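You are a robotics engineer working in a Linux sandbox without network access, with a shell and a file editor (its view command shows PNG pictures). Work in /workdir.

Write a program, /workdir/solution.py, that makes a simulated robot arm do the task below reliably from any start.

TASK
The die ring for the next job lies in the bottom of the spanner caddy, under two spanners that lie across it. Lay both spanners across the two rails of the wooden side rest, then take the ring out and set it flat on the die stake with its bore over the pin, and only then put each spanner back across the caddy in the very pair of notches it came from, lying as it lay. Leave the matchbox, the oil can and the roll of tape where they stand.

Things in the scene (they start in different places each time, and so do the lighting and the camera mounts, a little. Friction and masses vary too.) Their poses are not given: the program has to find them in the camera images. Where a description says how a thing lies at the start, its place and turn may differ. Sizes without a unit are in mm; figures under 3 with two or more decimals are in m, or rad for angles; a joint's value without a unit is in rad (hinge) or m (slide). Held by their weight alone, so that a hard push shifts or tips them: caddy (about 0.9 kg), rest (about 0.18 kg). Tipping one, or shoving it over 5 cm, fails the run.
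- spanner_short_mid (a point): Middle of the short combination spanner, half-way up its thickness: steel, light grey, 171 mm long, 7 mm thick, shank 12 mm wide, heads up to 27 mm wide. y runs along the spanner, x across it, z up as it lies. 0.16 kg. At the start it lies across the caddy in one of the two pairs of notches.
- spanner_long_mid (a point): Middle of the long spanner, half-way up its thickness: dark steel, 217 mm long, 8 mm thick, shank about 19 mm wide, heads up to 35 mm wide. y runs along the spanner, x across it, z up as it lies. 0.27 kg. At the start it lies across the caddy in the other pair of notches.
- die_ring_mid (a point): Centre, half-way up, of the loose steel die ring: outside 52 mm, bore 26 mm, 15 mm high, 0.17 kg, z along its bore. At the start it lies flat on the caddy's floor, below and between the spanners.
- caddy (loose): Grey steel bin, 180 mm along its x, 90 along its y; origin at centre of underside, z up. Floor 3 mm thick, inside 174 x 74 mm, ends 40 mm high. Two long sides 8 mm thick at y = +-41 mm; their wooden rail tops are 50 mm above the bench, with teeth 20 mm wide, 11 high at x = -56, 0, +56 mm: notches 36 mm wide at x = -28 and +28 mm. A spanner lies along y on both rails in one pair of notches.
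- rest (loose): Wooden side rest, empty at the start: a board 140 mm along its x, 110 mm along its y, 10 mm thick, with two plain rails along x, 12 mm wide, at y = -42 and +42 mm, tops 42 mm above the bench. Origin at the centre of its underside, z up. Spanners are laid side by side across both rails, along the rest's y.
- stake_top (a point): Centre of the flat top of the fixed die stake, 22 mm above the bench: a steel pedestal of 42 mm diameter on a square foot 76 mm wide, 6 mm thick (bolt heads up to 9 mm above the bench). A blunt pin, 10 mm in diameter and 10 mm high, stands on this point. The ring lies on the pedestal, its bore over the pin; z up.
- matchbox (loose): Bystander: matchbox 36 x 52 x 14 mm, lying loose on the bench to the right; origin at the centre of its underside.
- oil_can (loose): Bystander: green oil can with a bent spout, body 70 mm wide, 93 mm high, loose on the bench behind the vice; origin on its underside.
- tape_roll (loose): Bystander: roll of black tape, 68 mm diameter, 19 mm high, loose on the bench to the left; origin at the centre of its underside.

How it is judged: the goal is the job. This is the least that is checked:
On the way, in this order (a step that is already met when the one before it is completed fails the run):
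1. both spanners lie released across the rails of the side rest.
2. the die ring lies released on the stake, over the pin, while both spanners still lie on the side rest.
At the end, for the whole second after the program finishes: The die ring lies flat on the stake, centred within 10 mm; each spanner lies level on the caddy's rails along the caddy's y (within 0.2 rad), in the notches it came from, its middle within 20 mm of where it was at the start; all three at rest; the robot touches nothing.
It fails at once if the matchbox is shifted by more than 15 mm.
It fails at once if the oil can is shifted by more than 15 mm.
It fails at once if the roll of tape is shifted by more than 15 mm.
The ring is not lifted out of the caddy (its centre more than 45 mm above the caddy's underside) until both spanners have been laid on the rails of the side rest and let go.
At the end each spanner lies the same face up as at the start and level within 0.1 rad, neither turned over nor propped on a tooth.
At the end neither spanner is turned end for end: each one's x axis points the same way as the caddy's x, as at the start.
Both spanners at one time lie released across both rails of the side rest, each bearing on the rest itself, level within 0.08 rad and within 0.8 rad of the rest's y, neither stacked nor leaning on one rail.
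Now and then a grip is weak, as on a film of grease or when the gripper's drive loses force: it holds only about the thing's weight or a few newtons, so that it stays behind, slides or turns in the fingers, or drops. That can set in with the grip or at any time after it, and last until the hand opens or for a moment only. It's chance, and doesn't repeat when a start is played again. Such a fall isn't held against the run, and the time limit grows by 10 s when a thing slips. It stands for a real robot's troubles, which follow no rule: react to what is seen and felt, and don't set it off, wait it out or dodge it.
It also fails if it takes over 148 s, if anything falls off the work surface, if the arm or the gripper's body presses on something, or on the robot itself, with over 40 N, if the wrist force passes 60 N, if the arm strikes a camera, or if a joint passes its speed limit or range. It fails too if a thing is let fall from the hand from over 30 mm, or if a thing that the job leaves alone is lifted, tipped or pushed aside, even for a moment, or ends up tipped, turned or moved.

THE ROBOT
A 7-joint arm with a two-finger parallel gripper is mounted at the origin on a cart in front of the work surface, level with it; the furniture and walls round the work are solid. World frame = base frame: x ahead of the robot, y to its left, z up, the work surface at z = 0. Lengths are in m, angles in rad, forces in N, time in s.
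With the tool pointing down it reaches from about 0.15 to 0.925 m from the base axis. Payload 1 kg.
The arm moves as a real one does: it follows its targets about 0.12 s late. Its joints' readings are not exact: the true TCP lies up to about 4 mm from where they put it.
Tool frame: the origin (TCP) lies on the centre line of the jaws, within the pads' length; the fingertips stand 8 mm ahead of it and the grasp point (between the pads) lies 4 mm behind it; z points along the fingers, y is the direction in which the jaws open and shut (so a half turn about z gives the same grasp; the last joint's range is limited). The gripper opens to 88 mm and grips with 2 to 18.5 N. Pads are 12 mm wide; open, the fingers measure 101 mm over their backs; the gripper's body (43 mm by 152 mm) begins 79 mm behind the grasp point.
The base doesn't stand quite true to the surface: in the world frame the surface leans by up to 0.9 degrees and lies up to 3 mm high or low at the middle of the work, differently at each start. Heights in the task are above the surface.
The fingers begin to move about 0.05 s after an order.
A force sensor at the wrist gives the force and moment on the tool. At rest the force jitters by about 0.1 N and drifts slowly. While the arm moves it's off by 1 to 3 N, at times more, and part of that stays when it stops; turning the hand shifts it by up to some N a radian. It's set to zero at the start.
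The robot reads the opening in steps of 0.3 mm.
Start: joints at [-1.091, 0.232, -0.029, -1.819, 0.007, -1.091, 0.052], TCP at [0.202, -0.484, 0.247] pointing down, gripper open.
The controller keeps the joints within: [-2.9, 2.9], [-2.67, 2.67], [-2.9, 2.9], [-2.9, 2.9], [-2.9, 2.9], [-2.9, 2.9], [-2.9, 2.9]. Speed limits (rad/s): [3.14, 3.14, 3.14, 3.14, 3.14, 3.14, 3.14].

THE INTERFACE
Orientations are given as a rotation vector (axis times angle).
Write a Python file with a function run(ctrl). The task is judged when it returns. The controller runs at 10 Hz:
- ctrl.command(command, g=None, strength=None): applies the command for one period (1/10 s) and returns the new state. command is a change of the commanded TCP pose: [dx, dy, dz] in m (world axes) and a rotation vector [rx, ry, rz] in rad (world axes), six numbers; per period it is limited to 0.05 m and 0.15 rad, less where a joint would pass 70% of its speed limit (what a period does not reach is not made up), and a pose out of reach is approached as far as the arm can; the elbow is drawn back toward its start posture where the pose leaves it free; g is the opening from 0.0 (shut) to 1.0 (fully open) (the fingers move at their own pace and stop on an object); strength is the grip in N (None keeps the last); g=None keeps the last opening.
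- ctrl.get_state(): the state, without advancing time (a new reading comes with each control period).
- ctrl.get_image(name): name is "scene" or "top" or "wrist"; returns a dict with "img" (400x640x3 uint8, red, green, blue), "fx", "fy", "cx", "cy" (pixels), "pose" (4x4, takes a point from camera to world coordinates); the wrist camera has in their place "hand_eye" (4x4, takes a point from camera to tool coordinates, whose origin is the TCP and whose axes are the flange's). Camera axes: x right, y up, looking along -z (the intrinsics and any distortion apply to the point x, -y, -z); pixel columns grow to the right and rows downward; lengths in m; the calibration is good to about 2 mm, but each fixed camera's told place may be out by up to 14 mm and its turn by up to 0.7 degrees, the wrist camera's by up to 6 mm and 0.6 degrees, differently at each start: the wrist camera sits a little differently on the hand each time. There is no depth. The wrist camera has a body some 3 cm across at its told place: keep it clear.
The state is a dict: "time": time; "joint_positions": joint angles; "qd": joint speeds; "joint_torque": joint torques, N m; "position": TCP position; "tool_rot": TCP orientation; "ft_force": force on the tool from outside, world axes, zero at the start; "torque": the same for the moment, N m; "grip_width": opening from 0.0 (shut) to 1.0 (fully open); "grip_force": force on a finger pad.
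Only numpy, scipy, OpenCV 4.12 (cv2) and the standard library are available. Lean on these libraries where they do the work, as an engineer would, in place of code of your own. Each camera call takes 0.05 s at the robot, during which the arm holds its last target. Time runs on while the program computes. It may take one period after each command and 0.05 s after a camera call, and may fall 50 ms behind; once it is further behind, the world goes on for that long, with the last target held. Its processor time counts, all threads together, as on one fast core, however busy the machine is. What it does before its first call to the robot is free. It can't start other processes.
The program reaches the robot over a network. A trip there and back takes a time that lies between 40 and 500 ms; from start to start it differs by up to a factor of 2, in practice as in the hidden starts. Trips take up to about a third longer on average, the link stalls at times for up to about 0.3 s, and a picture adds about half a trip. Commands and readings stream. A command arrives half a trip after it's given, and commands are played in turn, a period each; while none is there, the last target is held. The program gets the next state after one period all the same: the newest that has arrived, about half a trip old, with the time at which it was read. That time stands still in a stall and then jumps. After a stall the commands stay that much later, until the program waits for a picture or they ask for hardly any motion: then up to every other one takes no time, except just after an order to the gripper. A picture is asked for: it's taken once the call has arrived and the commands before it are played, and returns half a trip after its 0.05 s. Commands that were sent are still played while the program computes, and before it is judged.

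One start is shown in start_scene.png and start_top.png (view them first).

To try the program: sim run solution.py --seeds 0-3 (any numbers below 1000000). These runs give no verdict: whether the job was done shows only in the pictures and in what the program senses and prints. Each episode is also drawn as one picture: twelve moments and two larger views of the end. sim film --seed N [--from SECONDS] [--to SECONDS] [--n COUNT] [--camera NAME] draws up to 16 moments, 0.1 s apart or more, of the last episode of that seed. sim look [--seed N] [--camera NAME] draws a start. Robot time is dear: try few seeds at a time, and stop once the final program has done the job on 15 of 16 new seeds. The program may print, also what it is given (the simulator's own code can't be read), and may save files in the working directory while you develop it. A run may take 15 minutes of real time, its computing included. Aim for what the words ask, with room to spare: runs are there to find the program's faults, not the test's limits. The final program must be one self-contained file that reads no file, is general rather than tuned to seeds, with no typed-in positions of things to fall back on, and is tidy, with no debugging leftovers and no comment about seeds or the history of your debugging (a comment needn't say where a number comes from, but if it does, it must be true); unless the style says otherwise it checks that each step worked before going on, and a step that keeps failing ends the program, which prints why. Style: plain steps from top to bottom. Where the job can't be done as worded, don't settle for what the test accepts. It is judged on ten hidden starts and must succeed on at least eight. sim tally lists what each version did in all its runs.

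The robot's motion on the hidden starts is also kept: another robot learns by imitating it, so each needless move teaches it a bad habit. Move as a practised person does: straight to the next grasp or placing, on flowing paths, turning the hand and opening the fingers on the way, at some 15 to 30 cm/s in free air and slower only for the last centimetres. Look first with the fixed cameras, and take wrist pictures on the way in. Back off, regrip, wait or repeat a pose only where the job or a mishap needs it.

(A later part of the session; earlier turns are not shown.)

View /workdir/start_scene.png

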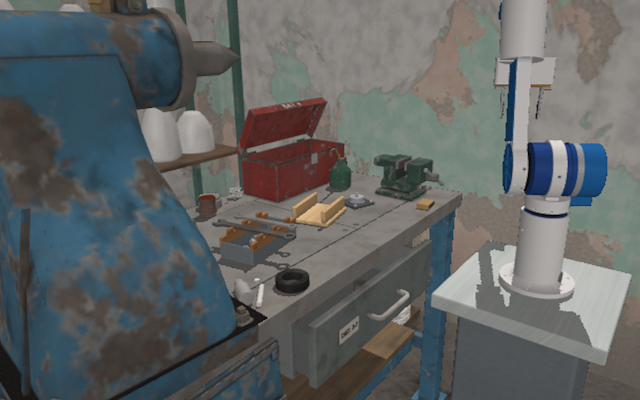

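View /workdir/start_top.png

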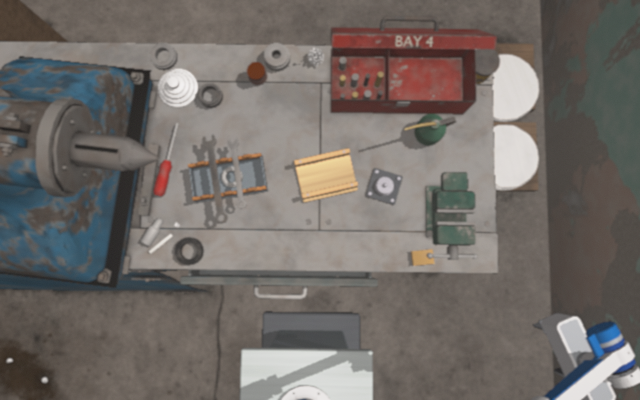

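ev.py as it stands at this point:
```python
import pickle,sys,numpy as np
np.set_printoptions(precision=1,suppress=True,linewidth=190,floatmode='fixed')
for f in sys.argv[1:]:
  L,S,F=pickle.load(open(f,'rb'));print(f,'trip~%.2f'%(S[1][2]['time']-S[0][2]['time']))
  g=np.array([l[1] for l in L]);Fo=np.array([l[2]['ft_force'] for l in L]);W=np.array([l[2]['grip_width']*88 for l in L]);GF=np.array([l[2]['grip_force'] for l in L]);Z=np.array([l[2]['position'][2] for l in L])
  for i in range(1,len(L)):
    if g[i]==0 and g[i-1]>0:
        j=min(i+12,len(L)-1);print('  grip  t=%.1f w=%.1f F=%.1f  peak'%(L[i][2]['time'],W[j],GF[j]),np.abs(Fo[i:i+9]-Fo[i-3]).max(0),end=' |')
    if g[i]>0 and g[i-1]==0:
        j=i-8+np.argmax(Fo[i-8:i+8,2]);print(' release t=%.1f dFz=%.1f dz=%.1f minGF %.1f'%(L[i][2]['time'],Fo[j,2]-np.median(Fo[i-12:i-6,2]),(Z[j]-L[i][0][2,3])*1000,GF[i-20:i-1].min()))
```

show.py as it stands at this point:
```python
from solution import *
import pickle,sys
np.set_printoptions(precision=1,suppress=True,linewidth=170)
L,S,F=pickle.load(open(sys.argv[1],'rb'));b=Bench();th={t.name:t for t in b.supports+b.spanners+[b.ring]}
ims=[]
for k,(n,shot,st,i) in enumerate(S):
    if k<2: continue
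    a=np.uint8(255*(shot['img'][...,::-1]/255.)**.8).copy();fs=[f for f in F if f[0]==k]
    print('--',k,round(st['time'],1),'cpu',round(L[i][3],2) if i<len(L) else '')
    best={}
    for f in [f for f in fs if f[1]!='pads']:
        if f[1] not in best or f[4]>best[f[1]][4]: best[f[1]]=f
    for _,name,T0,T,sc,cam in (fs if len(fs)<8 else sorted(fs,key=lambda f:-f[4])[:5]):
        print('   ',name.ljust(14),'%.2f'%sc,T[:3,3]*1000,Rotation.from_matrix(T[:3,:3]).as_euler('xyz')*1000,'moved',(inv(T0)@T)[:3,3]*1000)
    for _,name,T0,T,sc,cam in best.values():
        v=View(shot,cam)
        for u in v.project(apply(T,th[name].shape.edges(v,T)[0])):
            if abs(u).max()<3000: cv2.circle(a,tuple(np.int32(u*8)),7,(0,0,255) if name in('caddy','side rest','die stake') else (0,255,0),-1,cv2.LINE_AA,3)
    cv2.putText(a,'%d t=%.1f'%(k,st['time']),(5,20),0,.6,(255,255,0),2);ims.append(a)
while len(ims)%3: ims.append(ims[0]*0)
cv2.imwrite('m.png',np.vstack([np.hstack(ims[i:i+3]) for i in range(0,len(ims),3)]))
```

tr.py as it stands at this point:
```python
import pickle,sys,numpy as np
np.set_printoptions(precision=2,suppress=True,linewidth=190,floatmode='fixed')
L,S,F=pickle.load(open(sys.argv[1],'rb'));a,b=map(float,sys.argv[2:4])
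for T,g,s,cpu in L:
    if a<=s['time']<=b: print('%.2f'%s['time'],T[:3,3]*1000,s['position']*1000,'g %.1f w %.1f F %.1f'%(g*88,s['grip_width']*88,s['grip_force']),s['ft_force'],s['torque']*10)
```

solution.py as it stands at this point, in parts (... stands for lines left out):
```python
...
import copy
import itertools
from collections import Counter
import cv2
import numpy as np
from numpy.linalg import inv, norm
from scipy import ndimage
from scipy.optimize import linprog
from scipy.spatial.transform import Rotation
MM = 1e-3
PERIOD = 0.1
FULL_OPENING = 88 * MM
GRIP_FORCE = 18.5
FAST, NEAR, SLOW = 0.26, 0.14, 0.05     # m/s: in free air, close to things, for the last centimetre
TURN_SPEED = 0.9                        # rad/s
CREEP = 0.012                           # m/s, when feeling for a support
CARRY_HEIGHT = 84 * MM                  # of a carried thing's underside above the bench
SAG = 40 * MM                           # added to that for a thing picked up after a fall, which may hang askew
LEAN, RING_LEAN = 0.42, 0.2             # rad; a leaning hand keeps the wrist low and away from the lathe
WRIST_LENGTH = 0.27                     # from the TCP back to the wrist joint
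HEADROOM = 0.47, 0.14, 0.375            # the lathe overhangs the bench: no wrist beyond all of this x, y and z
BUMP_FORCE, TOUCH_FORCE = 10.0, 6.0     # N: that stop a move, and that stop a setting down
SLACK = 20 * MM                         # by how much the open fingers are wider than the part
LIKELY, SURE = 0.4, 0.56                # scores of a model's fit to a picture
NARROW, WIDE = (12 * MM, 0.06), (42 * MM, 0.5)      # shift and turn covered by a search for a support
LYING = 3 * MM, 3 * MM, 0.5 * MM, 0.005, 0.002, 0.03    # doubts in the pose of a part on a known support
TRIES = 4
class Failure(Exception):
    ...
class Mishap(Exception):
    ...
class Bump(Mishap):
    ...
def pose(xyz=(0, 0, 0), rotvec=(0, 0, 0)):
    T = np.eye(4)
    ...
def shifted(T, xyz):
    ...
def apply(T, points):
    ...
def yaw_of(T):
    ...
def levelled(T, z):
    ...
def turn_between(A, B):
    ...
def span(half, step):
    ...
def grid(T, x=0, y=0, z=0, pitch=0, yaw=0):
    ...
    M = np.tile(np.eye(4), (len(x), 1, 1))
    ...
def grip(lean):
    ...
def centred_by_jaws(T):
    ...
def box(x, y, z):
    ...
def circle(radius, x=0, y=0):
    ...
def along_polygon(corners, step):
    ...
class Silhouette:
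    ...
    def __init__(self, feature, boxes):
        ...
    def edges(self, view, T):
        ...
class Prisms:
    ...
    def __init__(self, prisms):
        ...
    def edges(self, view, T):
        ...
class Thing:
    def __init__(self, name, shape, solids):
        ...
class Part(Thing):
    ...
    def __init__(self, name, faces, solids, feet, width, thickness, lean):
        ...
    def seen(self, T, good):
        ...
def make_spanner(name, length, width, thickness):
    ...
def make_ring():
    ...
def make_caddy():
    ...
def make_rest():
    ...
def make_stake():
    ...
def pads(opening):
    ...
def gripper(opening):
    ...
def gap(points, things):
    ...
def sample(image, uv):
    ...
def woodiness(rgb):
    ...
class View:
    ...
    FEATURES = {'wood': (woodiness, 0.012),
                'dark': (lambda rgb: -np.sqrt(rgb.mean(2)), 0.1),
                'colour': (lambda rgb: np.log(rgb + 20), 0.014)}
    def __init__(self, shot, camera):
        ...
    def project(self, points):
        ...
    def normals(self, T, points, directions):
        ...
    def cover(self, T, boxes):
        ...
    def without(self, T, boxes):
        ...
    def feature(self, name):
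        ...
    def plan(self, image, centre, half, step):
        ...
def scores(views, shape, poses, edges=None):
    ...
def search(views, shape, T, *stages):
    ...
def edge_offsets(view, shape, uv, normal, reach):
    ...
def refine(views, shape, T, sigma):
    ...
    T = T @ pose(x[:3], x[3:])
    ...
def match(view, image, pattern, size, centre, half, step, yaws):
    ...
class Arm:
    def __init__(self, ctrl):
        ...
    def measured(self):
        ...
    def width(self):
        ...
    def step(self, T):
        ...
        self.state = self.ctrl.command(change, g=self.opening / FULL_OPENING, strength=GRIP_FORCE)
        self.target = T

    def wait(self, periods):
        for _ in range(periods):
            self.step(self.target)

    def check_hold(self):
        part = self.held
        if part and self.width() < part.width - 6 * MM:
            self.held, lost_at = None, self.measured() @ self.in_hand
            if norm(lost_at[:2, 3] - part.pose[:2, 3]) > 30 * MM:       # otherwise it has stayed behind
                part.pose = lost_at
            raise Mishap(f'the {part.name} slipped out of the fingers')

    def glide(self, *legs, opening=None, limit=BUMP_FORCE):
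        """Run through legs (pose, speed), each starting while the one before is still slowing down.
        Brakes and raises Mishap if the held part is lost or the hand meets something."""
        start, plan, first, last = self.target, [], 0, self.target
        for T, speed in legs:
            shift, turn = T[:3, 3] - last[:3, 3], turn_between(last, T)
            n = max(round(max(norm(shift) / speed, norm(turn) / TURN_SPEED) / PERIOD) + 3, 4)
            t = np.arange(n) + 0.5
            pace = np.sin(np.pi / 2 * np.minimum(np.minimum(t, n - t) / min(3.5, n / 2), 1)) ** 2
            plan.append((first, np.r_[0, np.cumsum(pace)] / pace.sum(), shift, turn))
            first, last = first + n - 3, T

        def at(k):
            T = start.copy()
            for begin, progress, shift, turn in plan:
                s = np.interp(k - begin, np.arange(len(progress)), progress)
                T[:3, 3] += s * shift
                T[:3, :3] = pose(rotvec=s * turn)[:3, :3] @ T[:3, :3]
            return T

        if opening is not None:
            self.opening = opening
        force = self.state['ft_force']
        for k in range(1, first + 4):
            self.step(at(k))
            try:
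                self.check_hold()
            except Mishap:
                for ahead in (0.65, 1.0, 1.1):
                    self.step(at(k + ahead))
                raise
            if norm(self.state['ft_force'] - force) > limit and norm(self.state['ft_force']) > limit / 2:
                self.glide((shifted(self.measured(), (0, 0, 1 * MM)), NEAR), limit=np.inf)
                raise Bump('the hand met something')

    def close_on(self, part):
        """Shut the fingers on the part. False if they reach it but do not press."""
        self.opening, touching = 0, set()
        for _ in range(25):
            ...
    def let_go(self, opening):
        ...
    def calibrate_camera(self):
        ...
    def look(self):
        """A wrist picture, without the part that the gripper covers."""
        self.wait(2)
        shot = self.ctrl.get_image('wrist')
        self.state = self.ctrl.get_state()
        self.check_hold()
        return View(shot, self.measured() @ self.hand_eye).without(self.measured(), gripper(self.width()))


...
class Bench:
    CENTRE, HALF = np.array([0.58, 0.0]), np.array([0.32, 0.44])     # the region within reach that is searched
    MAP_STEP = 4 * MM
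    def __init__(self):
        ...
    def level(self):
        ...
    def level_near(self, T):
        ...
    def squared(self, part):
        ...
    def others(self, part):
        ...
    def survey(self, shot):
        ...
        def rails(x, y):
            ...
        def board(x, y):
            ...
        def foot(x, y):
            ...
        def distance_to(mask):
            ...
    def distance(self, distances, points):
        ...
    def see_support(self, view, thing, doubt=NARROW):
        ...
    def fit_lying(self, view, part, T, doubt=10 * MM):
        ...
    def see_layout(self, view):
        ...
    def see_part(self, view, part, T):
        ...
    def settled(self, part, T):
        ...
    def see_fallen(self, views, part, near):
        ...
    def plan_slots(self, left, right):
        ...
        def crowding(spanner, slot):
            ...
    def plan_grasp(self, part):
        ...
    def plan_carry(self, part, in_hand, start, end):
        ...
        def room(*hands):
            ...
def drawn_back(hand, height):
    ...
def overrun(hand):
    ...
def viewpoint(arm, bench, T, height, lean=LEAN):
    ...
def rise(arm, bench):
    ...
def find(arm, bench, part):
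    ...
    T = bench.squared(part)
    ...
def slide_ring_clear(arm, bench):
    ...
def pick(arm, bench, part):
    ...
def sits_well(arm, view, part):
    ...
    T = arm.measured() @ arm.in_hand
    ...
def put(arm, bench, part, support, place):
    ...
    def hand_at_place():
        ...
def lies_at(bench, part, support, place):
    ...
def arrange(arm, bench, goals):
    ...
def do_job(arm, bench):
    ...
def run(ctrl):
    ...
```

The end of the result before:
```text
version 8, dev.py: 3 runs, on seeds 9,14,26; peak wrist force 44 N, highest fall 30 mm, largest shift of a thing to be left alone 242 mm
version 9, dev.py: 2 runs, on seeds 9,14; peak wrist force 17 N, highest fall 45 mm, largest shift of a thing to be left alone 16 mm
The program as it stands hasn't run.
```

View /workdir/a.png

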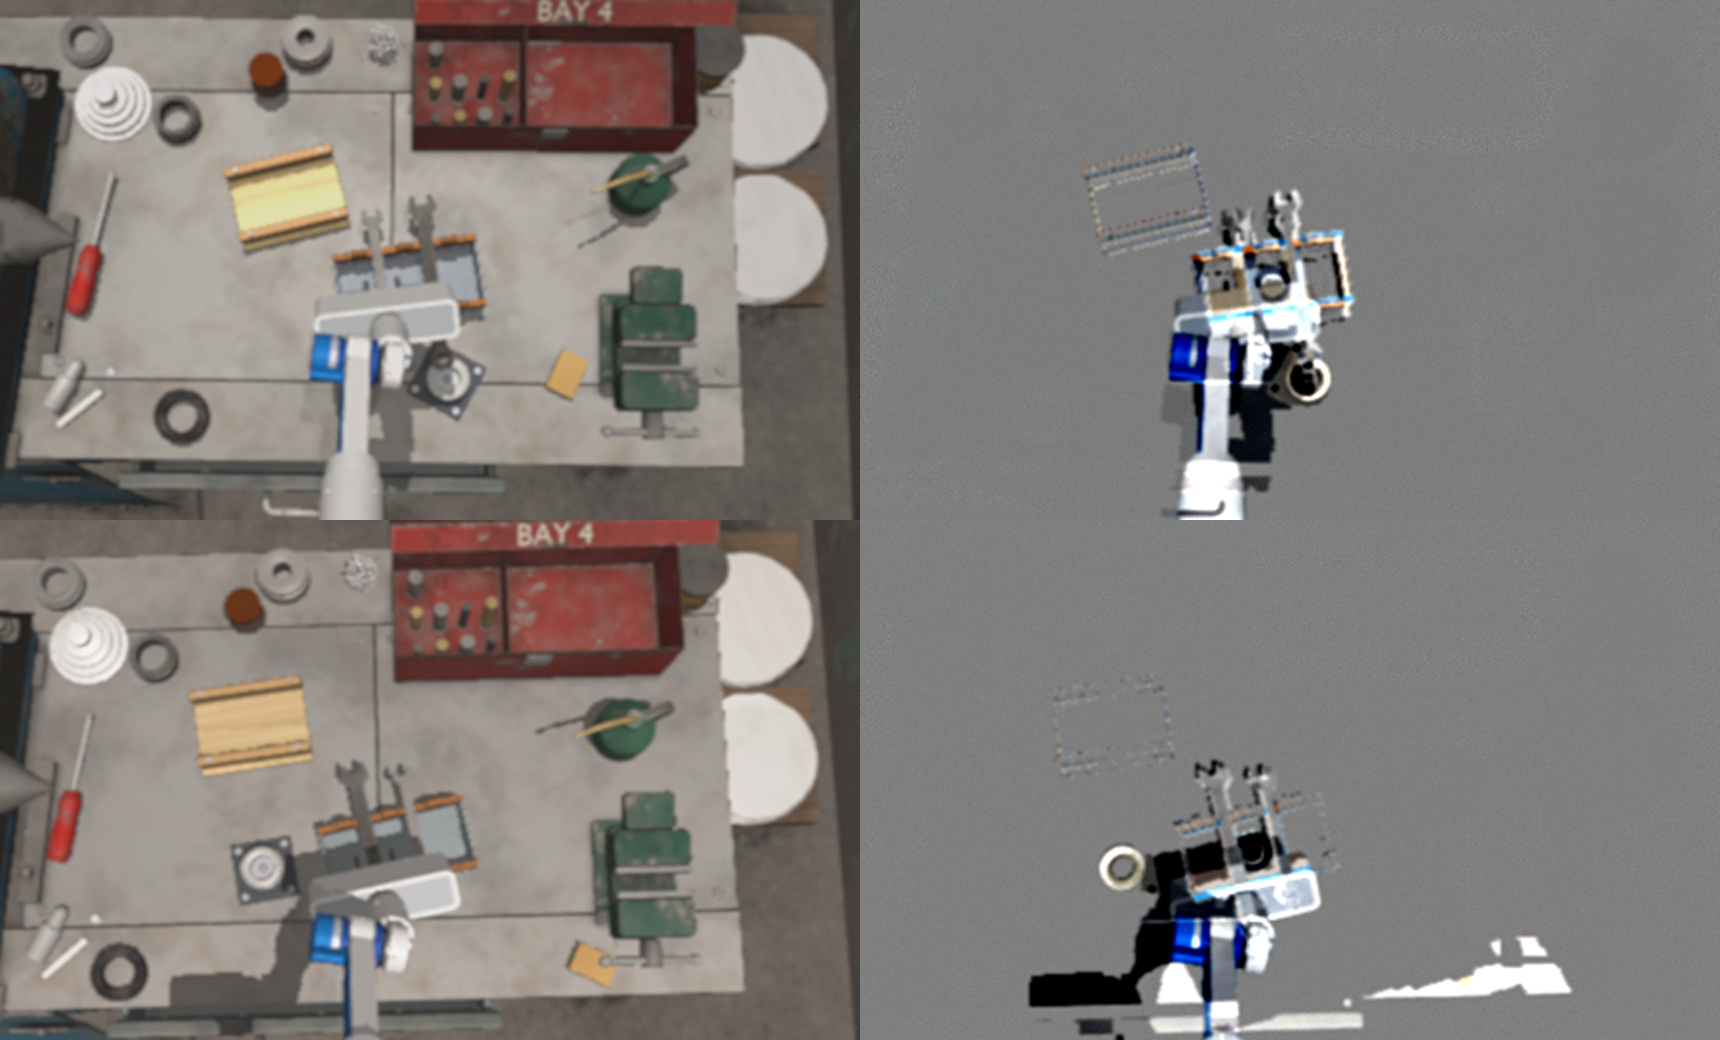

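```bash
cd /workdir && python3 - <<'E'
from solution import *
import pickle,glob
np.set_printoptions(precision=1,suppress=True,linewidth=190)
for f in sorted(glob.glob('d/r_[abcg]_*')):
    L,S,F=pickle.load(open(f,'rb'))
    c0=[x for x in F if x[1]=='caddy'][0];c1=[x for x in F if x[1]=='caddy'][-1]
    out=[]
    for n in('long spanner','short spanner'):
        a=max([x for x in F if x[1]==n and x[0]==c0[0]],key=lambda x:x[4]);b=[x for x in F if x[1]==n][-1]
        A=inv(c0[3])@a[3];B=inv(c1[3])@b[3];out+= [A[:2,3]*1000,(B-A)[:2,3]*1000]
    print(f,*out,'caddy',(inv(c0[3])@c1[3])[:3,3]*1000)
E
python3 ev.py d/r_g_641_143.pkl
```

```text
d/r_a_047_243.pkl [-27.7   1.4] [ 0.2 -0.2] [30.5 -2.4] [-0.1  0.7] caddy [ 0.2 -0.8 -0.1]
d/r_b_734_184.pkl [28.1  1.7] [-0.3  1.9] [-29.4  -1. ] [ 0.8 -0. ] caddy [-0.9  0.1 -0.4]
d/r_b_838_464.pkl [-27.1   1.4] [0.5 1. ] [27.4  3.9] [0.4 1.2] caddy [-0.2  0.5  0.1]
d/r_b_840_324.pkl [-28.9  -1.4] [ 0.4 -0.8] [29.2 -0.1] [ 1.  -0.4] caddy [ 4.1  0.7 -0.3]
d/r_b_928_054.pkl [-26.1   1.3] [ 0.5 -0.3] [29.6  4.6] [-0.6  0.6] caddy [-0.2 -1.1 -1.4]
d/r_c_010_103.pkl [26.3 -1.5] [-0.3 -0.2] [-28.3   3.4] [-0.5  0.2] caddy [-0.4 -1.1  0.1]
d/r_c_024_412.pkl [27.4 -3.8] [1.6 0.8] [-28.7   2.8] [ 1.8 -5.2] caddy [-1.3 -0.7 -0.1]
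d/r_c_545_408.pkl [27.1 -5.3] [-0.7 -0.3] [-28.3  -0.6] [-0.3  0. ] caddy [-0.2 -2.5 -1.3]
d/r_c_805_357.pkl [-26.5   0.9] [-1.   2.7] [31.  -3.2] [-1.   4.7] caddy [ 0.3 -1.7 -0.9]
d/r_g_641_143.pkl [-28.6  -3.8] [-2.3  5.6] [27.5  1.2] [-2.7  6. ] caddy [-0.1 -0.3 -0.8]
d/r_g_917_176.pkl [26.9 -5. ] [ 0.7 -2. ] [-29.2   1.8] [-5.3  6.6] caddy [-9.5 -3.9 -0.9]
d/r_g_641_143.pkl trip~0.25
  grip  t=4.3 w=0.3 F=0.0  peak [1.2 0.7 4.3] | release t=4.9 dFz=1.1 dz=18.1 minGF 0.0
  grip  t=5.1 w=83.1 F=0.0  peak [1.0 1.2 4.9] | release t=5.7 dFz=2.4 dz=0.8 minGF 0.0
  grip  t=8.2 w=18.0 F=18.5  peak [0.8 0.7 3.7] | release t=11.5 dFz=5.7 dz=2.6 minGF 18.5
  grip  t=14.4 w=12.3 F=18.5  peak [1.0 0.6 1.8] | release t=15.8 dFz=1.5 dz=2.8 minGF 0.0
  grip  t=16.1 w=87.8 F=0.0  peak [1.2 1.8 3.0] | release t=16.6 dFz=2.2 dz=2.8 minGF 0.0
  grip  t=22.0 w=12.0 F=18.5  peak [2.7 0.2 8.3] | release t=25.6 dFz=1.5 dz=0.9 minGF 18.5
  grip  t=29.5 w=55.5 F=0.0  peak [0.9 0.9 2.2] | release t=30.6 dFz=1.2 dz=2.5 minGF 0.0
  grip  t=30.8 w=87.1 F=0.0  peak [1.0 1.1 2.2] | release t=31.4 dFz=2.2 dz=1.7 minGF 0.0
  grip  t=34.3 w=0.3 F=0.0  peak [1.1 1.2 1.3] | release t=38.7 dFz=1.0 dz=-5.2 minGF 0.0
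  grip  t=41.5 w=55.9 F=0.0  peak [0.4 0.5 1.6] | release t=42.6 dFz=0.9 dz=33.8 minGF 0.0
  grip  t=42.8 w=71.8 F=0.0  peak [0.9 1.2 1.9] | release t=43.4 dFz=2.1 dz=1.8 minGF 0.0
  grip  t=46.8 w=50.5 F=18.4  peak [1.1 0.8 1.8] | release t=50.6 dFz=6.5 dz=1.6 minGF 18.4
  grip  t=53.5 w=12.3 F=18.5  peak [0.8 1.1 2.2] | release t=54.8 dFz=0.8 dz=1.7 minGF 0.0
  grip  t=55.0 w=78.5 F=0.0  peak [1.4 1.3 4.3] | release t=55.6 dFz=2.6 dz=1.7 minGF 0.0
  grip  t=67.5 w=12.3 F=18.5  peak [0.8 0.8 2.3] | release t=71.2 dFz=3.1 dz=1.5 minGF 18.5
  grip  t=74.2 w=18.0 F=18.5  peak [0.8 1.6 4.1] | release t=77.2 dFz=3.6 dz=1.3 minGF 18.5
```

```bash
cd /workdir && python3 show.py d/r_g_641_143.pkl 2>&1 | cut -c1-130 | tail -60
```

```text
-- 11 28.3 cpu 0.39
    caddy          0.70 [526.6 -46.2  -1. ] [    1.8     1.9 -1362.1] moved [ 0.3 -0.   0.5]
    die ring       0.84 [524.7 -39.9   9.6] [    0.4     0.  -1363.9] moved [0.4 0.3 0.1]
-- 12 32.7 cpu 0.07
    die stake      0.94 [507.7 120.3  -1.4] [ -1.4   0.5 138. ] moved [-0.   0.  -0.4]
-- 13 33.6 cpu 1.32
    pads           0.93 [530.1   6.1   9.6] [    0.3    -0.  -1372.2] moved [0.  0.  0.1]
    pads           0.93 [530.2   6.1   9.6] [    0.3    -0.  -1372.1] moved [-0.3 -0.2  0.1]
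    pads           0.93 [530.1   6.1   9.6] [    0.3    -0.  -1382.2] moved [0.  0.1 0.1]
    pads           0.93 [530.1   6.1  10. ] [   21.3    -4.  -1362.2] moved [ 0.2 -0.6  2.4]
    pads           0.93 [530.    6.1   9.6] [    0.4    -0.  -1342.4] moved [2.1 0.4 0.1]
-- 14 39.4 cpu 0.35
    caddy          0.70 [526.9 -46.1  -1.2] [    2.8     1.3 -1368.4] moved [-0.   0.3 -0.2]
    die ring       0.90 [523.8 -40.1   9.7] [    0.3    -0.  -1362.1] moved [-0.5 -0.5  0.1]
-- 15 44.7 cpu 0.34
    caddy          0.70 [527.5 -45.6  -1. ] [    3.5     0.3 -1369.6] moved [-0.4  0.2  0.2]
    die ring       0.87 [538.2 -31.    9.6] [   -0.2    -0.  -1368.4] moved [-0.   1.9 -0.1]
-- 16 49.1 cpu 0.08
    die stake      0.92 [506.3 120.   -3.1] [  1.   -0.6 135.9] moved [-0.5 -0.   1.3]
-- 17 52.0 cpu 0.11
    die stake      0.76 [506.1 120.3  -3.1] [  0.2  -1.1 135. ] moved [-0.1  0.3 -0. ]
    die ring       0.88 [506.7 120.5  26.4] [  0.1  -1.1 135. ] moved [0.7 0.1 0. ]
-- 18 56.8 cpu 0.1
    caddy          0.70 [527.  -45.3  -1. ] [    8.3    -0.1 -1370. ] moved [-0.4  0.1  0. ]
-- 19 57.7 cpu 1.33
    short spanner  0.27 [ 529.7 -130.7   25.3] [ -289.7    -3.3 -1473.8] moved [-0.2  0.4  0.1]
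    short spanner  0.26 [ 512.9 -134.7   23.8] [   -6.    -20.5 -1372.1] moved [ 0.3  0.6 -0.7]
    short spanner  0.25 [ 526.6 -133.    19.3] [ -469.3   -56.4 -1462.8] moved [-0.9 -0.6  1.6]
    short spanner  0.23 [531.5  52.5   1.4] [   -0.4     0.1 -1357.2] moved [-0.1  1.   0.1]
    short spanner  0.22 [ 530.8 -141.6   34.2] [ -107.6   -45.2 -1426.6] moved [-0.1 -0.2 -1.4]
-- 20 59.7 cpu 1.21
    short spanner  0.26 [ 417.4 -247.    25.8] [-255.4   -8.4 -516.7] moved [ 1.1  0.4 -2.1]
    short spanner  0.19 [399.3 -38.7  64.8] [  84.6    5.8 -579.7] moved [-0.2 -0.5  0.4]
    short spanner  0.18 [443.9 -14.   35. ] [ -415.2    -6.1 -2282.2] moved [0.4 0.1 0.2]
    short spanner  0.17 [412.6  36.5   3.5] [   25.5     0.7 -2238.7] moved [-0.  -0.3 -0. ]
    short spanner  0.17 [411.8  34.9   9.7] [   57.2    26.  -2211.9] moved [ 0.5 -0.8  0.3]
-- 21 61.9 cpu 1.79
    short spanner  0.30 [488.4  38.9  13.3] [  -39.8    34.7 -1341.5] moved [-0.3 -0.6 -0.3]
    short spanner  0.29 [511.1  44.8  10.9] [    8.6    25.5 -1372.4] moved [-0.5  1.2  0.3]
    short spanner  0.27 [461.2  45.4  20.9] [   68.2   -16.  -1375.1] moved [-0.5  0.7  0.8]
    short spanner  0.27 [466.1  31.7  13.5] [   -9.3    10.1 -1292.3] moved [-0.3  0.4 -1.5]
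    short spanner  0.27 [488.3  44.4  39. ] [  -35.    -13.1 -1354.5] moved [0.1 0.1 0.9]
-- 22 64.3 cpu 1.66
    short spanner  0.76 [624.6  -3.   31.3] [ -343.3     7.8 -1562.3] moved [ 0.6  0.7 -0.1]
    short spanner  0.70 [627.7  -3.1  30.7] [ -272.      4.5 -1583.9] moved [-0.9  1.4 -3.6]
    short spanner  0.64 [634.   -0.2  18.6] [ -196.2     5.3 -1615. ] moved [0.2 0.2 0.1]
    short spanner  0.63 [642.1   3.7   5. ] [  -85.6   101.8 -1653.3] moved [ 0.6 -0.9  2.4]
    short spanner  0.62 [634.1  -6.7  39.6] [    6.4    27.1 -1676.4] moved [-0.8  0.4 -1.9]
-- 23 69.6 cpu 0.12
    caddy          0.68 [528.9 -46.4  -1.4] [    5.2     0.1 -1368.8] moved [ 0.5  0.4 -0.5]
-- 24 72.4 cpu 0.08
    caddy          0.62 [527.9 -46.7  -1.6] [    6.2     1.  -1369.4] moved [ 0.1  0.2 -0.1]
    short spanner  0.74 [540.5 -69.1  51.9] [    6.5     1.2 -1397.2] moved [-0.1 -0.1 -0. ]
-- 25 76.2 cpu 0.08
    caddy          0.63 [526.8 -46.1  -2.2] [    3.6     0.7 -1371.9] moved [ 0.1  0.3 -0.7]
-- 26 78.5 cpu 
    caddy          0.58 [526.4 -46.2  -1.8] [    1.7    -0.4 -1376.9] moved [0.  0.1 0.4]
    short spanner  0.80 [538.2 -69.1  51.7] [    1.6    -0.5 -1402.5] moved [ 0.3 -0.  -0.1]
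    long spanner   0.79 [522.2 -15.5  52.2] [    2.4    -0.4 -1372.8] moved [0.2 0.6 0. ]
-- 27 78.7 cpu
```

```bash
cd /workdir && python3 show.py d/r_g_641_143.pkl 2>&1 | cut -c1-130 | head -42; python3 tr.py d/r_g_641_143.pkl 73.5 78 | cut -c1-140
```

```text
-- 2 3.0 cpu 0.5
    caddy          0.62 [526.8 -46.2  -1. ] [    3.8     0.6 -1363.4] moved [ 0.   0.1 -1. ]
    long spanner   0.76 [517.  -19.1  53.2] [    4.5     0.7 -1367.9] moved [0.2 0.2 0.2]
    short spanner  0.69 [533.4 -72.9  52.5] [    3.8     0.7 -1384. ] moved [-0.5  0.2 -0. ]
    long spanner   0.32 [556.4 -70.4  53.1] [    3.9     0.7 -1390.4] moved [-0.4  0.2 -0. ]
    short spanner  0.45 [526.5 -16.1  52.5] [    3.8     0.6 -1354.6] moved [-0.7 -0.9  0. ]
-- 3 7.1 cpu 0.15
    caddy          0.63 [526.  -46.   -1.5] [    4.1     0.5 -1363.9] moved [-0.4  0.  -0.5]
    short spanner  0.71 [532.5 -72.8  52.4] [    3.9     0.8 -1385.7] moved [-0.3  0.1 -0.1]
    long spanner   0.76 [509.1 -18.6  53.1] [    0.      0.  -1386.5] moved [ 0.6  1.4 -0. ]
-- 4 10.4 cpu 0.11
    side rest      0.60 [689.5 133.6  -2.8] [    1.6     1.  -1451.9] moved [-0.5 -0.2  1.2]
-- 5 12.7 cpu 0.09
    side rest      0.58 [688.9 134.6  -3. ] [    1.7     0.9 -1450.5] moved [-0.   0.1 -0.2]
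    long spanner   0.77 [692.5 141.1  43.1] [    2.      0.9 -1449.6] moved [0.1 0.4 0.1]
-- 6 16.5 cpu 0.0
-- 7 17.7 cpu 0.09
    side rest      0.65 [689.9 135.   -2.4] [    0.7     1.3 -1454.3] moved [-0.3 -0.2  0.6]
    long spanner   0.79 [691.8 141.4  43.1] [    2.4     1.  -1448.2] moved [-0.4  0.4  0.1]
-- 8 18.7 cpu 1.47
    short spanner  0.62 [648.4  28.9   2.5] [    3.     70.8 -1696.4] moved [-0.3  0.1 -0.6]
    short spanner  0.60 [648.5  28.8   1.6] [   -0.1     0.1 -1697.1] moved [-0.2 -0.3 -0.1]
    short spanner  0.60 [648.4  28.9   1.6] [   -0.4     0.1 -1696. ] moved [-0.   0.  -0.1]
    short spanner  0.52 [649.9  29.6   3.6] [ -108.4    -6.7 -1702.1] moved [ 0.5 -0.1 -3.5]
    short spanner  0.47 [705.  -27.1   4.8] [  203.     21.4 -1507.9] moved [ 1.   1.  -4.4]
-- 9 24.2 cpu 0.07
    side rest      0.62 [689.8 135.4  -2. ] [    0.7     0.8 -1458.5] moved [-0.3  0.4  0.5]
-- 10 26.7 cpu 0.12
    side rest      0.59 [689.6 135.   -1.8] [    0.8    -0.  -1458.8] moved [0.4 0.2 0.1]
    long spanner   0.86 [690.5 141.5  44.1] [    0.6    -0.  -1451.9] moved [-0.2 -0.3 -0.1]
    short spanner  0.79 [694.   96.7  43.7] [    0.6    -0.  -1462.7] moved [ 0.3  0.2 -0. ]
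-- 11 28.3 cpu 0.39
    caddy          0.70 [526.6 -46.2  -1. ] [    1.8     1.9 -1362.1] moved [ 0.3 -0.   0.5]
    die ring       0.84 [524.7 -39.9   9.6] [    0.4     0.  -1363.9] moved [0.4 0.3 0.1]
-- 12 32.7 cpu 0.07
    die stake      0.94 [507.7 120.3  -1.4] [ -1.4   0.5 138. ] moved [-0.   0.  -0.4]
-- 13 33.6 cpu 1.32
    pads           0.93 [530.1   6.1   9.6] [    0.3    -0.  -1372.2] moved [0.  0.  0.1]
    pads           0.93 [530.2   6.1   9.6] [    0.3    -0.  -1372.1] moved [-0.3 -0.2  0.1]
    pads           0.93 [530.1   6.1   9.6] [    0.3    -0.  -1382.2] moved [0.  0.1 0.1]
    pads           0.93 [530.1   6.1  10. ] [   21.3    -4.  -1362.2] moved [ 0.2 -0.6  2.4]
    pads           0.93 [530.    6.1   9.6] [    0.4    -0.  -1342.4] moved [2.1 0.4 0.1]
73.52 [635.64  92.39  84.60] [627.61  81.41  86.01] g 38.0 w 37.9 F 0.0 [ 0.32  0.07 -0.12] [-0.34  1.61 -0.07]
73.62 [652.48 113.32  83.64] [644.36 102.71  85.07] g 38.0 w 37.9 F 0.0 [-0.27  0.03  0.60] [-0.00  1.42 -0.11]
73.72 [666.59 130.36  81.88] [660.32 122.74  83.98] g 38.0 w 37.9 F 0.0 [0.75 0.03 0.43] [0.10 1.41 0.12]
73.82 [676.37 138.88  74.20] [673.56 137.77  80.50] g 38.0 w 37.9 F 0.0 [0.31 0.43 0.32] [0.05 1.18 0.00]
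73.92 [683.25 140.64  60.52] [682.90 143.62  71.54] g 38.0 w 37.9 F 0.0 [-0.08 -0.36 -0.19] [-0.17  0.92 -0.08]
74.02 [689.29 141.36  46.89] [688.76 144.45  57.74] g 38.0 w 37.9 F 0.0 [ 0.47 -0.59 -0.09] [-0.08  1.25 -0.06]
74.12 [692.53 141.75  39.59] [693.24 144.72  45.56] g 38.0 w 37.9 F 0.0 [ 0.01 -0.38  0.04] [-0.13  1.38  0.02]
74.22 [692.97 141.80  38.61] [695.87 144.66  39.81] g 0.0 w 37.9 F 0.0 [ 0.47  0.18 -0.13] [-0.09  1.47 -0.05]
74.32 [692.97 141.80  38.61] [697.15 144.69  39.20] g 0.0 w 27.9 F 0.0 [0.40 0.22 0.17] [-0.13  1.31 -0.06]
74.42 [692.97 141.80  38.61] [697.54 144.32  39.28] g 0.0 w 18.0 F 18.5 [-0.80 -1.05  1.12] [-1.38  1.97 -0.38]
74.52 [692.97 141.80  38.61] [697.80 144.49  39.28] g 0.0 w 18.0 F 18.5 [-0.85 -0.63  1.76] [-1.11  1.82 -0.39]
74.62 [692.54 141.75  39.57] [697.92 144.60  39.31] g 0.0 w 18.0 F 18.5 [ 0.33 -0.70 -0.58] [-1.40  1.76 -0.54]
74.71 [689.36 141.37  46.74] [695.78 145.15  40.35] g 0.0 w 18.0 F 18.5 [ 0.67  0.32 -4.28] [-0.20  3.74  0.12]
74.82 [683.42 140.66  60.12] [690.88 145.50  49.10] g 0.0 w 18.0 F 18.5 [ 0.39  0.59 -3.80] [-0.26  3.79  0.06]
74.92 [676.54 139.01  73.50] [685.74 144.87  63.41] g 0.0 w 18.0 F 18.5 [-0.24 -0.11 -3.39] [-0.32  3.49 -0.06]
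75.02 [665.87 131.28  80.67] [678.56 141.23  76.14] g 0.0 w 18.0 F 18.5 [ 0.24  1.25 -2.93] [0.36 3.05 0.46]
75.12 [649.81 115.88  81.64] [666.16 130.06  82.08] g 0.0 w 18.0 F 18.5 [-0.01  0.49 -2.27] [-0.10  3.12  0.06]
75.22 [630.56  96.96  81.64] [649.03 113.59  83.01] g 0.0 w 18.0 F 18.5 [ 1.19  1.29 -2.80] [-0.09  3.44 -0.06]
75.32 [611.30  78.05  81.64] [629.72  94.67  82.81] g 0.0 w 18.0 F 18.5 [ 0.56 -1.31 -2.88] [-0.36  3.53 -0.02]
75.42 [592.05  59.14  81.64] [610.44  75.48  82.80] g 0.0 w 18.0 F 18.5 [ 0.57 -0.53 -3.91] [-0.41  3.53 -0.04]
75.52 [572.79  40.22  81.64] [591.20  56.46  82.83] g 0.0 w 18.0 F 18.5 [ 0.39 -0.99 -4.77] [-0.54  3.66 -0.04]
75.62 [553.53  21.31  81.64] [571.92  37.50  82.80] g 0.0 w 18.0 F 18.5 [ 0.31  0.22 -2.82] [-0.58  3.48 -0.11]
75.72 [534.28   2.40  81.64] [552.63  18.61  82.77] g 0.0 w 18.0 F 18.5 [ 0.42  0.32 -3.00] [-0.72  3.52 -0.18]
75.82 [518.65 -12.96  81.64] [534.54   1.08  82.72] g 0.0 w 18.0 F 18.5 [ 0.18 -1.35 -3.31] [-1.01  3.98 -0.27]
75.92 [511.16 -20.31  81.64] [521.35 -11.67  82.74] g 0.0 w 18.0 F 18.5 [-0.81 -0.58 -3.42] [-1.28  4.24 -0.19]
76.02 [510.21 -21.25  81.64] [515.52 -17.70  82.92] g 0.0 w 18.0 F 18.5 [-0.16 -0.36 -3.35] [-1.07  4.04 -0.23]
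76.12 [510.21 -21.25  81.64] [515.07 -18.60  83.02] g 0.0 w 18.0 F 18.5 [ 0.28  0.05 -3.32] [-0.79  3.41 -0.24]
76.35 [510.21 -21.25  81.64] [515.02 -18.00  82.97] g 0.0 w 18.0 F 18.5 [ 0.20  0.05 -3.32] [-0.62  3.64 -0.16]
76.45 [510.75 -21.10  80.90] [515.02 -17.40  82.29] g 0.0 w 18.0 F 18.5 [ 0.04 -0.33 -2.90] [-0.87  3.74 -0.12]
76.55 [514.48 -20.12  75.89] [516.88 -16.12  79.38] g 0.0 w 18.0 F 18.5 [-0.04 -0.29 -3.06] [-0.54  3.63  0.06]
76.65 [520.17 -18.61  67.88] [521.63 -15.40  73.41] g 0.0 w 18.0 F 18.5 [-0.01  0.05 -3.43] [-0.63  3.59  0.17]
76.75 [523.89 -17.63  60.20] [526.32 -14.41  65.52] g 0.0 w 18.0 F 18.5 [ 1.20  0.74 -3.46] [-0.66  3.49  0.06]
76.84 [524.43 -17.48  54.49] [528.46 -13.78  58.90] g 0.0 w 18.0 F 18.5 [ 0.26 -0.12 -3.53] [-0.62  3.41 -0.03]
76.95 [524.43 -17.48  49.51] [529.70 -13.85  53.54] g 0.0 w 18.0 F 18.5 [ 0.73 -0.59 -3.56] [-0.89  3.44 -0.17]
77.05 [524.43 -17.48  46.85] [530.40 -14.07  50.08] g 0.0 w 18.0 F 18.5 [ 0.13  0.19 -3.53] [-0.56  3.38 -0.20]
77.14 [524.43 -17.48  46.49] [529.84 -14.17  48.02] g 0.0 w 18.0 F 18.5 [ 0.41 -0.07 -3.43] [-0.68  3.71  0.03]
77.25 [524.43 -17.48  46.49] [529.59 -14.33  47.46] g 38.0 w 18.0 F 18.5 [ 0.15 -0.24 -3.37] [-0.65  3.71 -0.04]
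77.35 [524.43 -17.48  46.49] [530.16 -14.22  47.74] g 38.0 w 28.3 F 0.0 [ 0.48 -0.20  0.29] [-0.13  1.09 -0.16]
77.45 [524.43 -17.48  46.49] [530.13 -14.12  47.70] g 38.0 w 36.9 F 0.0 [ 0.28 -0.25 -0.11] [-0.22  1.39 -0.06]
77.55 [524.43 -17.48  46.49] [530.11 -14.14  47.69] g 38.0 w 37.9 F 0.0 [ 0.47 -0.10  0.06] [-0.25  1.32 -0.12]
77.65 [524.15 -17.54  47.13] [529.82 -14.12  47.56] g 38.0 w 37.9 F 0.0 [ 0.52 -0.22 -0.06] [-0.15  1.37 -0.03]
77.75 [521.93 -17.98  52.16] [528.48 -14.24  49.13] g 38.0 w 37.9 F 0.0 [ 0.63 -0.56 -0.13] [-0.13  1.36 -0.17]
77.85 [517.28 -18.90  62.66] [525.08 -14.81  55.73] g 38.0 w 37.9 F 0.0 [ 0.28  0.31 -0.43] [-0.34  1.50  0.03]
77.95 [511.56 -20.04  75.59] [520.36 -15.80  67.06] g 38.0 w 37.9 F 0.0 [ 0.29 -0.14  0.08] [-0.22  1.34 -0.09]
```

```bash
cd /workdir && cat > drift.py <<'E'
from solution import *
import pickle,glob,sys
for f in sys.argv[1:]:
    L,S,F=pickle.load(open(f,'rb'))
    o=[]
    for n,shot,st,i in S[2:]:
        if n!='wrist':continue
        T=L[i-1][0];M=pose(st['position'],st['tool_rot']);o.append('%.1f/%d'%(norm((M-T)[:3,3])*1e3,norm(turn_between(T,M))*1e3))
    qd=np.array([abs(l[2]['qd']) for l in L]);k=qd.max(1).argmax()
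    print(f[2:-4],'qd %.2f j%d t%.1f |'%(qd.max()/3.14,qd[k].argmax()+1,L[k][2]['time']),*o)
E
python3 drift.py d/r_[a-g]_*
```

```text
r_a_047_243 qd 0.54 j1 t12.7 | 1.0/1 1.3/1 1.3/1 1.4/2 0.8/0 1.6/2 0.7/1 0.7/1 1.3/1 0.4/1 1.1/1 0.7/1
r_b_734_184 qd 0.28 j1 t39.7 | 1.4/1 0.4/0 0.5/1 0.4/0 0.6/0 1.1/1 0.5/0 0.7/0 0.4/0 0.5/0 2.4/3 1.0/2 2.3/2 1.0/2
r_b_838_464 qd 0.26 j7 t22.9 | 1.1/1 0.7/0 0.7/1 0.7/0 0.4/1 1.5/1 0.5/0 0.4/0 1.1/1 0.6/1 0.5/1 0.6/1
r_b_840_324 qd 0.22 j1 t23.4 | 0.9/1 0.6/0 0.5/1 1.3/1 0.3/0 0.8/0 0.6/1 0.3/0 0.8/1 0.4/1 0.7/1 0.4/1
r_b_928_054 qd 0.36 j1 t32.0 | 0.7/0 1.7/1 0.7/1 0.5/1 0.5/1 1.1/0 0.5/0 0.7/1 1.3/2 1.0/1 1.0/2 0.6/0 1.1/1 0.4/0
r_c_010_103 qd 0.20 j1 t29.8 | 1.3/1 0.8/1 0.9/1 0.9/1 0.6/1 1.6/2 1.4/2 0.6/0 1.3/1 0.6/1 1.9/2 0.7/1
r_c_024_412 qd 0.46 j1 t27.1 | 1.4/2 1.5/1 1.1/1 1.3/1 0.8/1 2.1/2 1.1/2 1.0/1 2.3/2 0.7/2 2.4/2 1.0/2
r_c_545_408 qd 0.25 j7 t2.8 | 1.3/1 1.0/0 1.1/1 1.9/2 0.7/1 0.7/1 1.3/2 1.0/1 1.5/2 0.7/1 0.9/1 0.6/1
r_c_805_357 qd 0.45 j1 t25.6 | 1.1/1 2.4/2 0.5/1 2.4/2 0.8/2 0.7/2 1.6/1 0.6/0 1.2/1 0.9/1 1.2/1 0.4/0
r_d_100_199 qd 0.36 j1 t53.7 | 0.8/0 0.8/1 0.5/0 0.6/0 0.2/0 0.6/0 1.0/1 1.2/0 0.1/0 0.8/0 0.2/0 0.5/0 0.7/1 0.4/1 0.3/0 0.7/0 0.5/1 0.7/1 0.4/1 0.7/0 0.2/0
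r_d_811_378 qd 0.51 j1 t75.4 | 0.4/0 0.5/1 0.3/0 1.2/1 1.0/1 0.6/1 0.4/1 1.5/2 0.7/1 0.8/0 1.0/1 1.2/1 0.4/0 0.5/1 0.5/1 0.3/0 0.6/1 0.9/1 0.3/0 0.3/0 0.3/0 1.2/1 0.8/0
r_e_865_297 qd 0.49 j1 t60.6 | 0.8/1 1.2/1 1.3/2 1.7/2 0.9/2 0.7/1 0.2/1 1.6/2 0.2/1 0.8/1 1.6/2 0.6/0 1.4/2 1.1/1 0.8/1 1.4/2 1.1/1 1.0/1 0.8/1 0.6/1 1.0/1 0.6/0
r_e_873_239 qd 0.36 j1 t58.3 | 0.8/1 0.6/0 1.2/0 0.8/1 0.8/0 0.5/1 1.5/1 0.5/0 0.8/1 0.5/1 1.4/2 1.1/1 0.5/0 0.9/1 0.9/1 0.9/0 1.4/1 0.9/1 1.4/1
r_e_917_176 qd 0.40 j1 t16.3 | 0.7/1 0.5/1 2.2/2 0.5/1 1.4/1 0.6/1 0.4/0 1.6/1 0.6/0 1.4/2 0.8/0 1.4/2 0.8/0
r_f_641_143 qd 0.35 j1 t13.6 | 0.8/1 0.8/1 2.4/2 0.8/1 1.6/1 0.8/0 0.2/0 1.0/1 0.6/0 1.3/2 0.1/0 0.8/0 1.0/1 0.5/0
r_f_735_397 qd 0.48 j7 t50.1 | 1.2/1 0.9/1 0.9/1 1.5/1 1.0/2 2.1/3 1.0/1 1.5/2 0.5/0 0.7/1 1.0/1 0.6/1 0.7/1 0.9/1 0.5/0 0.7/1 0.8/0 1.7/3 0.8/1 2.1/3 0.7/1
r_f_917_176 qd 0.44 j7 t53.0 | 0.7/1 0.5/1 2.1/2 0.5/1 1.4/1 0.6/1 0.4/0 0.8/1 1.1/0 0.6/0 1.8/3 0.3/0 0.3/1 0.9/1 0.4/0 0.4/0 0.5/0 0.8/1 1.0/1 1.2/1 1.7/2 0.6/0 0.3/0 0.5/0 1.1/1 1.5/2 0.6/0 0.4/0 1.0/1 0.5/0 1.0/1 1.1/2 1.0/1
r_g_641_143 qd 0.65 j5 t69.1 | 0.8/1 0.8/1 2.4/2 0.8/1 1.6/1 0.8/0 0.2/0 0.9/0 0.5/0 1.3/1 0.1/0 0.8/0 0.7/1 0.6/0 1.3/2 0.6/0 1.0/0 0.8/0 1.0/1 1.1/1 0.7/0 6.2/10 6.2/10 5.9/12 5.6/11
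r_g_917_176 qd 0.67 j1 t78.3 | 0.7/1 0.6/1 2.1/2 0.4/1 1.4/1 0.4/1 0.4/0 0.8/1 1.1/0 0.5/0 1.8/3 0.4/0 0.1/0 0.9/1 0.4/0 0.9/0 0.8/1 0.4/0 0.8/1 1.1/1 1.6/2 0.4/0 1.5/2 0.5/0 0.5/0 8.1/18 9.0/17 9.2/16 8.0/18 9.2/16 9.0/17
```

```bash
cd /workdir && cat > edit.py <<'E'
s=open('solution.py').read()
def rep(a,b):
    global s
    assert s.count(a)==1,(s.count(a),a)
    s=s.replace(a,b)
rep('''CREEP = ''','''HURRIED = 0.56 * 3.14                   # rad/s: a joint this fast is near the speed at which moves are cut short
CREEP = ''')
rep('''    def check_hold(self):''','''    def come_to_rest(self):
        for _ in range(15):
            before = self.state
            self.wait(1)
            if self.state['time'] > before['time'] and norm(self.state['position'] - before['position']) < 0.5 * MM:
                return

    def fell_short(self):
        """Whether the arm, at rest, is off the target because a move was cut short. If so the target is reset."""
        off = norm(self.state['position'] - self.target[:3, 3]) > 3.5 * MM
        if off:
            self.target = self.measured()
        return off

    def check_hold(self):''')
rep('''        force = self.state['ft_force']
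        for k in range(1, first + 4):
            self.step(at(k))
''','''        force, hurried = self.state['ft_force'], False
        for k in range(1, first + 4):
            self.step(at(k))
            hurried |= np.abs(self.state['qd']).max() > HURRIED
''')
rep('''                raise Bump('the hand met something')
''','''                raise Bump('the hand met something')
        if hurried:
            self.come_to_rest()
            if self.fell_short():
                self.glide((last, SLOW), limit=limit)
''')
rep('''        self.state = self.ctrl.get_state()
        self.check_hold()
''','''        self.state = self.ctrl.get_state()
        self.fell_short()
        self.check_hold()
''')
open('solution.py','w').write(s)
E
python3 edit.py; python3 tr.py d/r_g_917_176.pkl 77.5 80 | cut -c1-80; python3 - <<'E'
import pickle,numpy as np
np.set_printoptions(precision=2,suppress=True,linewidth=190)
for f,a,b in (('d/r_g_917_176.pkl',77.8,79),('d/r_a_047_243.pkl',12,13.4),('d/r_g_641_143.pkl',68.5,69.6)):
    L,S,F=pickle.load(open(f,'rb'))
    for l in L:
        if a<l[2]['time']<b: print('%.1f'%l[2]['time'],l[2]['joint_positions'],l[2]['qd'])
    print()
E
```

```text
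77.53 [608.53  32.58  57.70] [613.76  32.78  48.15] g 0.0 w 12.3 F 18.5 [-0.33  
77.63 [600.96  32.36  69.76] [607.58  32.42  57.95] g 0.0 w 12.3 F 18.5 [-0.80 -
77.73 [593.39  32.14  81.81] [600.32  32.18  70.37] g 0.0 w 12.3 F 18.5 [-1.02  
77.83 [585.81  31.92  93.87] [592.84  32.07  82.89] g 0.0 w 12.3 F 18.5 [-0.68  
77.93 [578.24  31.70 105.93] [585.24  31.94  95.05] g 0.0 w 12.3 F 18.5 [-1.54  
78.03 [571.36  30.11 115.71] [577.84  31.39 106.60] g 0.0 w 12.3 F 18.5 [-0.15 -
78.13 [562.91  19.43 120.40] [570.68  27.42 115.58] g 0.0 w 12.3 F 18.5 [-0.48  
78.23 [552.27  -0.34 121.00] [562.08  17.04 119.48] g 0.0 w 12.3 F 18.5 [-0.74  
78.33 [542.00 -20.10 121.00] [552.87   3.04 119.71] g 0.0 w 12.3 F 18.5 [-0.29  
78.43 [536.49 -30.69 121.00] [545.39 -10.73 119.64] g 0.0 w 12.3 F 18.5 [-1.11  
78.53 [535.76 -32.11 121.00] [540.45 -20.53 119.92] g 0.0 w 12.3 F 18.5 [-0.31 -
78.63 [535.76 -32.11 121.00] [539.04 -25.10 120.35] g 0.0 w 12.3 F 18.5 [-0.59 -
78.90 [535.76 -32.11 121.00] [539.37 -23.79 120.54] g 0.0 w 12.3 F 18.5 [-0.70  
79.00 [536.22 -32.02 120.47] [539.26 -23.60 120.43] g 0.0 w 12.3 F 18.5 [-0.72  
79.10 [539.82 -31.39 116.31] [540.43 -22.66 118.88] g 0.0 w 12.3 F 18.5 [-1.05  
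79.20 [547.35 -30.06 107.64] [545.19 -22.51 114.30] g 0.0 w 12.3 F 18.5 [-1.73  
79.30 [556.62 -28.43  96.95] [552.56 -21.62 105.89] g 0.0 w 12.3 F 18.5 [-0.89  
79.39 [565.90 -26.80  86.26] [560.63 -20.19  96.34] g 0.0 w 12.3 F 18.5 [-0.72  
79.50 [575.17 -25.17  75.57] [570.55 -18.20  84.61] g 0.0 w 12.3 F 18.5 [-0.60  
79.60 [582.70 -23.84  66.53] [579.29 -16.51  74.23] g 0.0 w 12.3 F 18.5 [-1.27  
79.70 [586.30 -23.21  59.71] [586.09 -15.28  65.42] g 0.0 w 12.3 F 18.5 [-0.53  
79.80 [586.76 -23.13  54.20] [589.03 -15.12  58.42] g 0.0 w 12.3 F 19.2 [-2.01  
79.90 [586.76 -23.13  49.23] [589.76 -15.20  52.82] g 0.0 w 12.3 F 19.3 [-2.27  
80.00 [586.76 -23.13  46.56] [590.33 -15.32  48.80] g 0.0 w 12.3 F 19.9 [-3.01  
77.8 [ 0.23  0.42 -0.12 -2.14 -0.03 -0.07  0.13] [ 0.21 -0.31 -0.2  -0.26  0.05  0.21 -0.01]
77.9 [ 0.25  0.39 -0.14 -2.17 -0.02 -0.05  0.13] [ 0.24 -0.3  -0.23 -0.24  0.05  0.2  -0.01]
78.0 [ 0.27  0.36 -0.16 -2.19 -0.02 -0.03  0.12] [ 0.17 -0.29 -0.17 -0.22  0.03  0.17 -0.05]
78.1 [ 0.26  0.33 -0.16 -2.22 -0.02 -0.02  0.11] [-0.51 -0.33  0.38 -0.29 -0.1   0.15 -0.25]
78.2 [ 0.16  0.3  -0.07 -2.25 -0.04 -0.    0.08] [-1.61 -0.38  1.36 -0.42 -0.33  0.12 -0.39]
78.3 [-0.03  0.26  0.09 -2.29 -0.08  0.01  0.04] [-2.09 -0.32  1.82 -0.43 -0.41  0.07 -0.33]
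78.4 [-0.24  0.23  0.27 -2.33 -0.11  0.01  0.01] [-1.9  -0.21  1.68 -0.35 -0.32  0.03 -0.26]
78.5 [-0.38  0.22  0.4  -2.36 -0.13  0.01 -0.01] [-0.89 -0.09  0.79 -0.15 -0.1   0.01 -0.15]
78.6 [-0.43  0.21  0.44 -2.37 -0.14  0.01 -0.02] [-0.23 -0.02  0.2  -0.03  0.01  0.   -0.1 ]
78.9 [-0.44  0.21  0.46 -2.37 -0.12  0.01 -0.04] [ 0.    0.    0.01 -0.    0.01 -0.01 -0.01]

12.1 [ 0.57  0.59 -0.39 -1.93 -0.06 -0.3   0.65] [-0.11 -0.26  0.04 -0.12 -0.1  -0.03 -0.2 ]
12.2 [ 0.54  0.56 -0.38 -1.95 -0.07 -0.3   0.62] [-0.51 -0.27  0.33 -0.2  -0.11  0.13 -0.53]
12.3 [ 0.46  0.53 -0.32 -1.98 -0.08 -0.28  0.53] [-1.03 -0.32  0.67 -0.29 -0.11  0.23 -0.94]
12.4 [ 0.34  0.5  -0.25 -2.01 -0.09 -0.26  0.42] [-1.34 -0.32  0.88 -0.29 -0.07  0.2  -1.15]
12.5 [ 0.22  0.47 -0.17 -2.03 -0.09 -0.24  0.32] [-1.5  -0.29  1.02 -0.25 -0.02  0.13 -1.26]
12.6 [ 0.03  0.44 -0.04 -2.05 -0.08 -0.23  0.16] [-1.64 -0.22  1.16 -0.19  0.09  0.02 -1.36]
12.7 [-0.12  0.42  0.07 -2.07 -0.07 -0.23  0.03] [-1.69 -0.14  1.2  -0.12  0.16 -0.06 -1.41]
12.8 [-0.3   0.41  0.2  -2.08 -0.05 -0.25 -0.13] [-1.51 -0.05  1.06 -0.05  0.2  -0.15 -1.31]
12.9 [-0.42  0.41  0.28 -2.08 -0.02 -0.26 -0.25] [-0.99  0.    0.67 -0.    0.18 -0.13 -0.92]
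13.0 [-0.49  0.41  0.33 -2.08 -0.01 -0.27 -0.32] [-0.39  0.    0.24 -0.    0.13 -0.07 -0.45]
13.1 [-0.51  0.41  0.34 -2.08  0.   -0.27 -0.35] [-0.05  0.    0.03  0.02  0.11 -0.02 -0.19]

68.6 [ 0.11  0.37 -0.05 -2.28  0.1   0.15 -0.05] [ 0.02 -0.34  0.01 -0.42  0.03  0.48 -0.02]
68.7 [ 0.11  0.34 -0.05 -2.32  0.11  0.2  -0.05] [ 0.02 -0.34  0.01 -0.4   0.01  0.46 -0.01]
68.8 [ 0.11  0.3  -0.05 -2.36  0.11  0.24 -0.05] [-0.08 -0.31  0.09 -0.37 -0.15  0.4   0.06]
68.9 [ 0.08  0.27 -0.02 -2.39  0.06  0.27 -0.03] [-0.64 -0.31  0.43 -0.43 -0.79  0.34  0.35]
69.0 [-0.03  0.24  0.04 -2.44 -0.07  0.31  0.03] [-1.36 -0.3   0.76 -0.53 -1.68  0.33  0.76]
69.1 [-0.18  0.22  0.11 -2.49 -0.26  0.34  0.12] [-1.51 -0.23  0.66 -0.48 -2.05  0.36  0.91]
69.2 [-0.32  0.2   0.16 -2.54 -0.47  0.38  0.21] [-1.37 -0.14  0.4  -0.36 -2.01  0.37  0.85]
69.3 [-0.43  0.19  0.19 -2.56 -0.64  0.41  0.28] [-0.82 -0.06  0.17 -0.19 -1.24  0.25  0.5 ]
69.4 [-0.48  0.18  0.2  -2.58 -0.72  0.43  0.32] [-0.3  -0.02  0.08 -0.06 -0.44  0.09  0.17]
69.5 [-0.5   0.18  0.21 -2.58 -0.74  0.43  0.33] [-0.08 -0.01  0.06 -0.01 -0.11  0.02  0.04]
```

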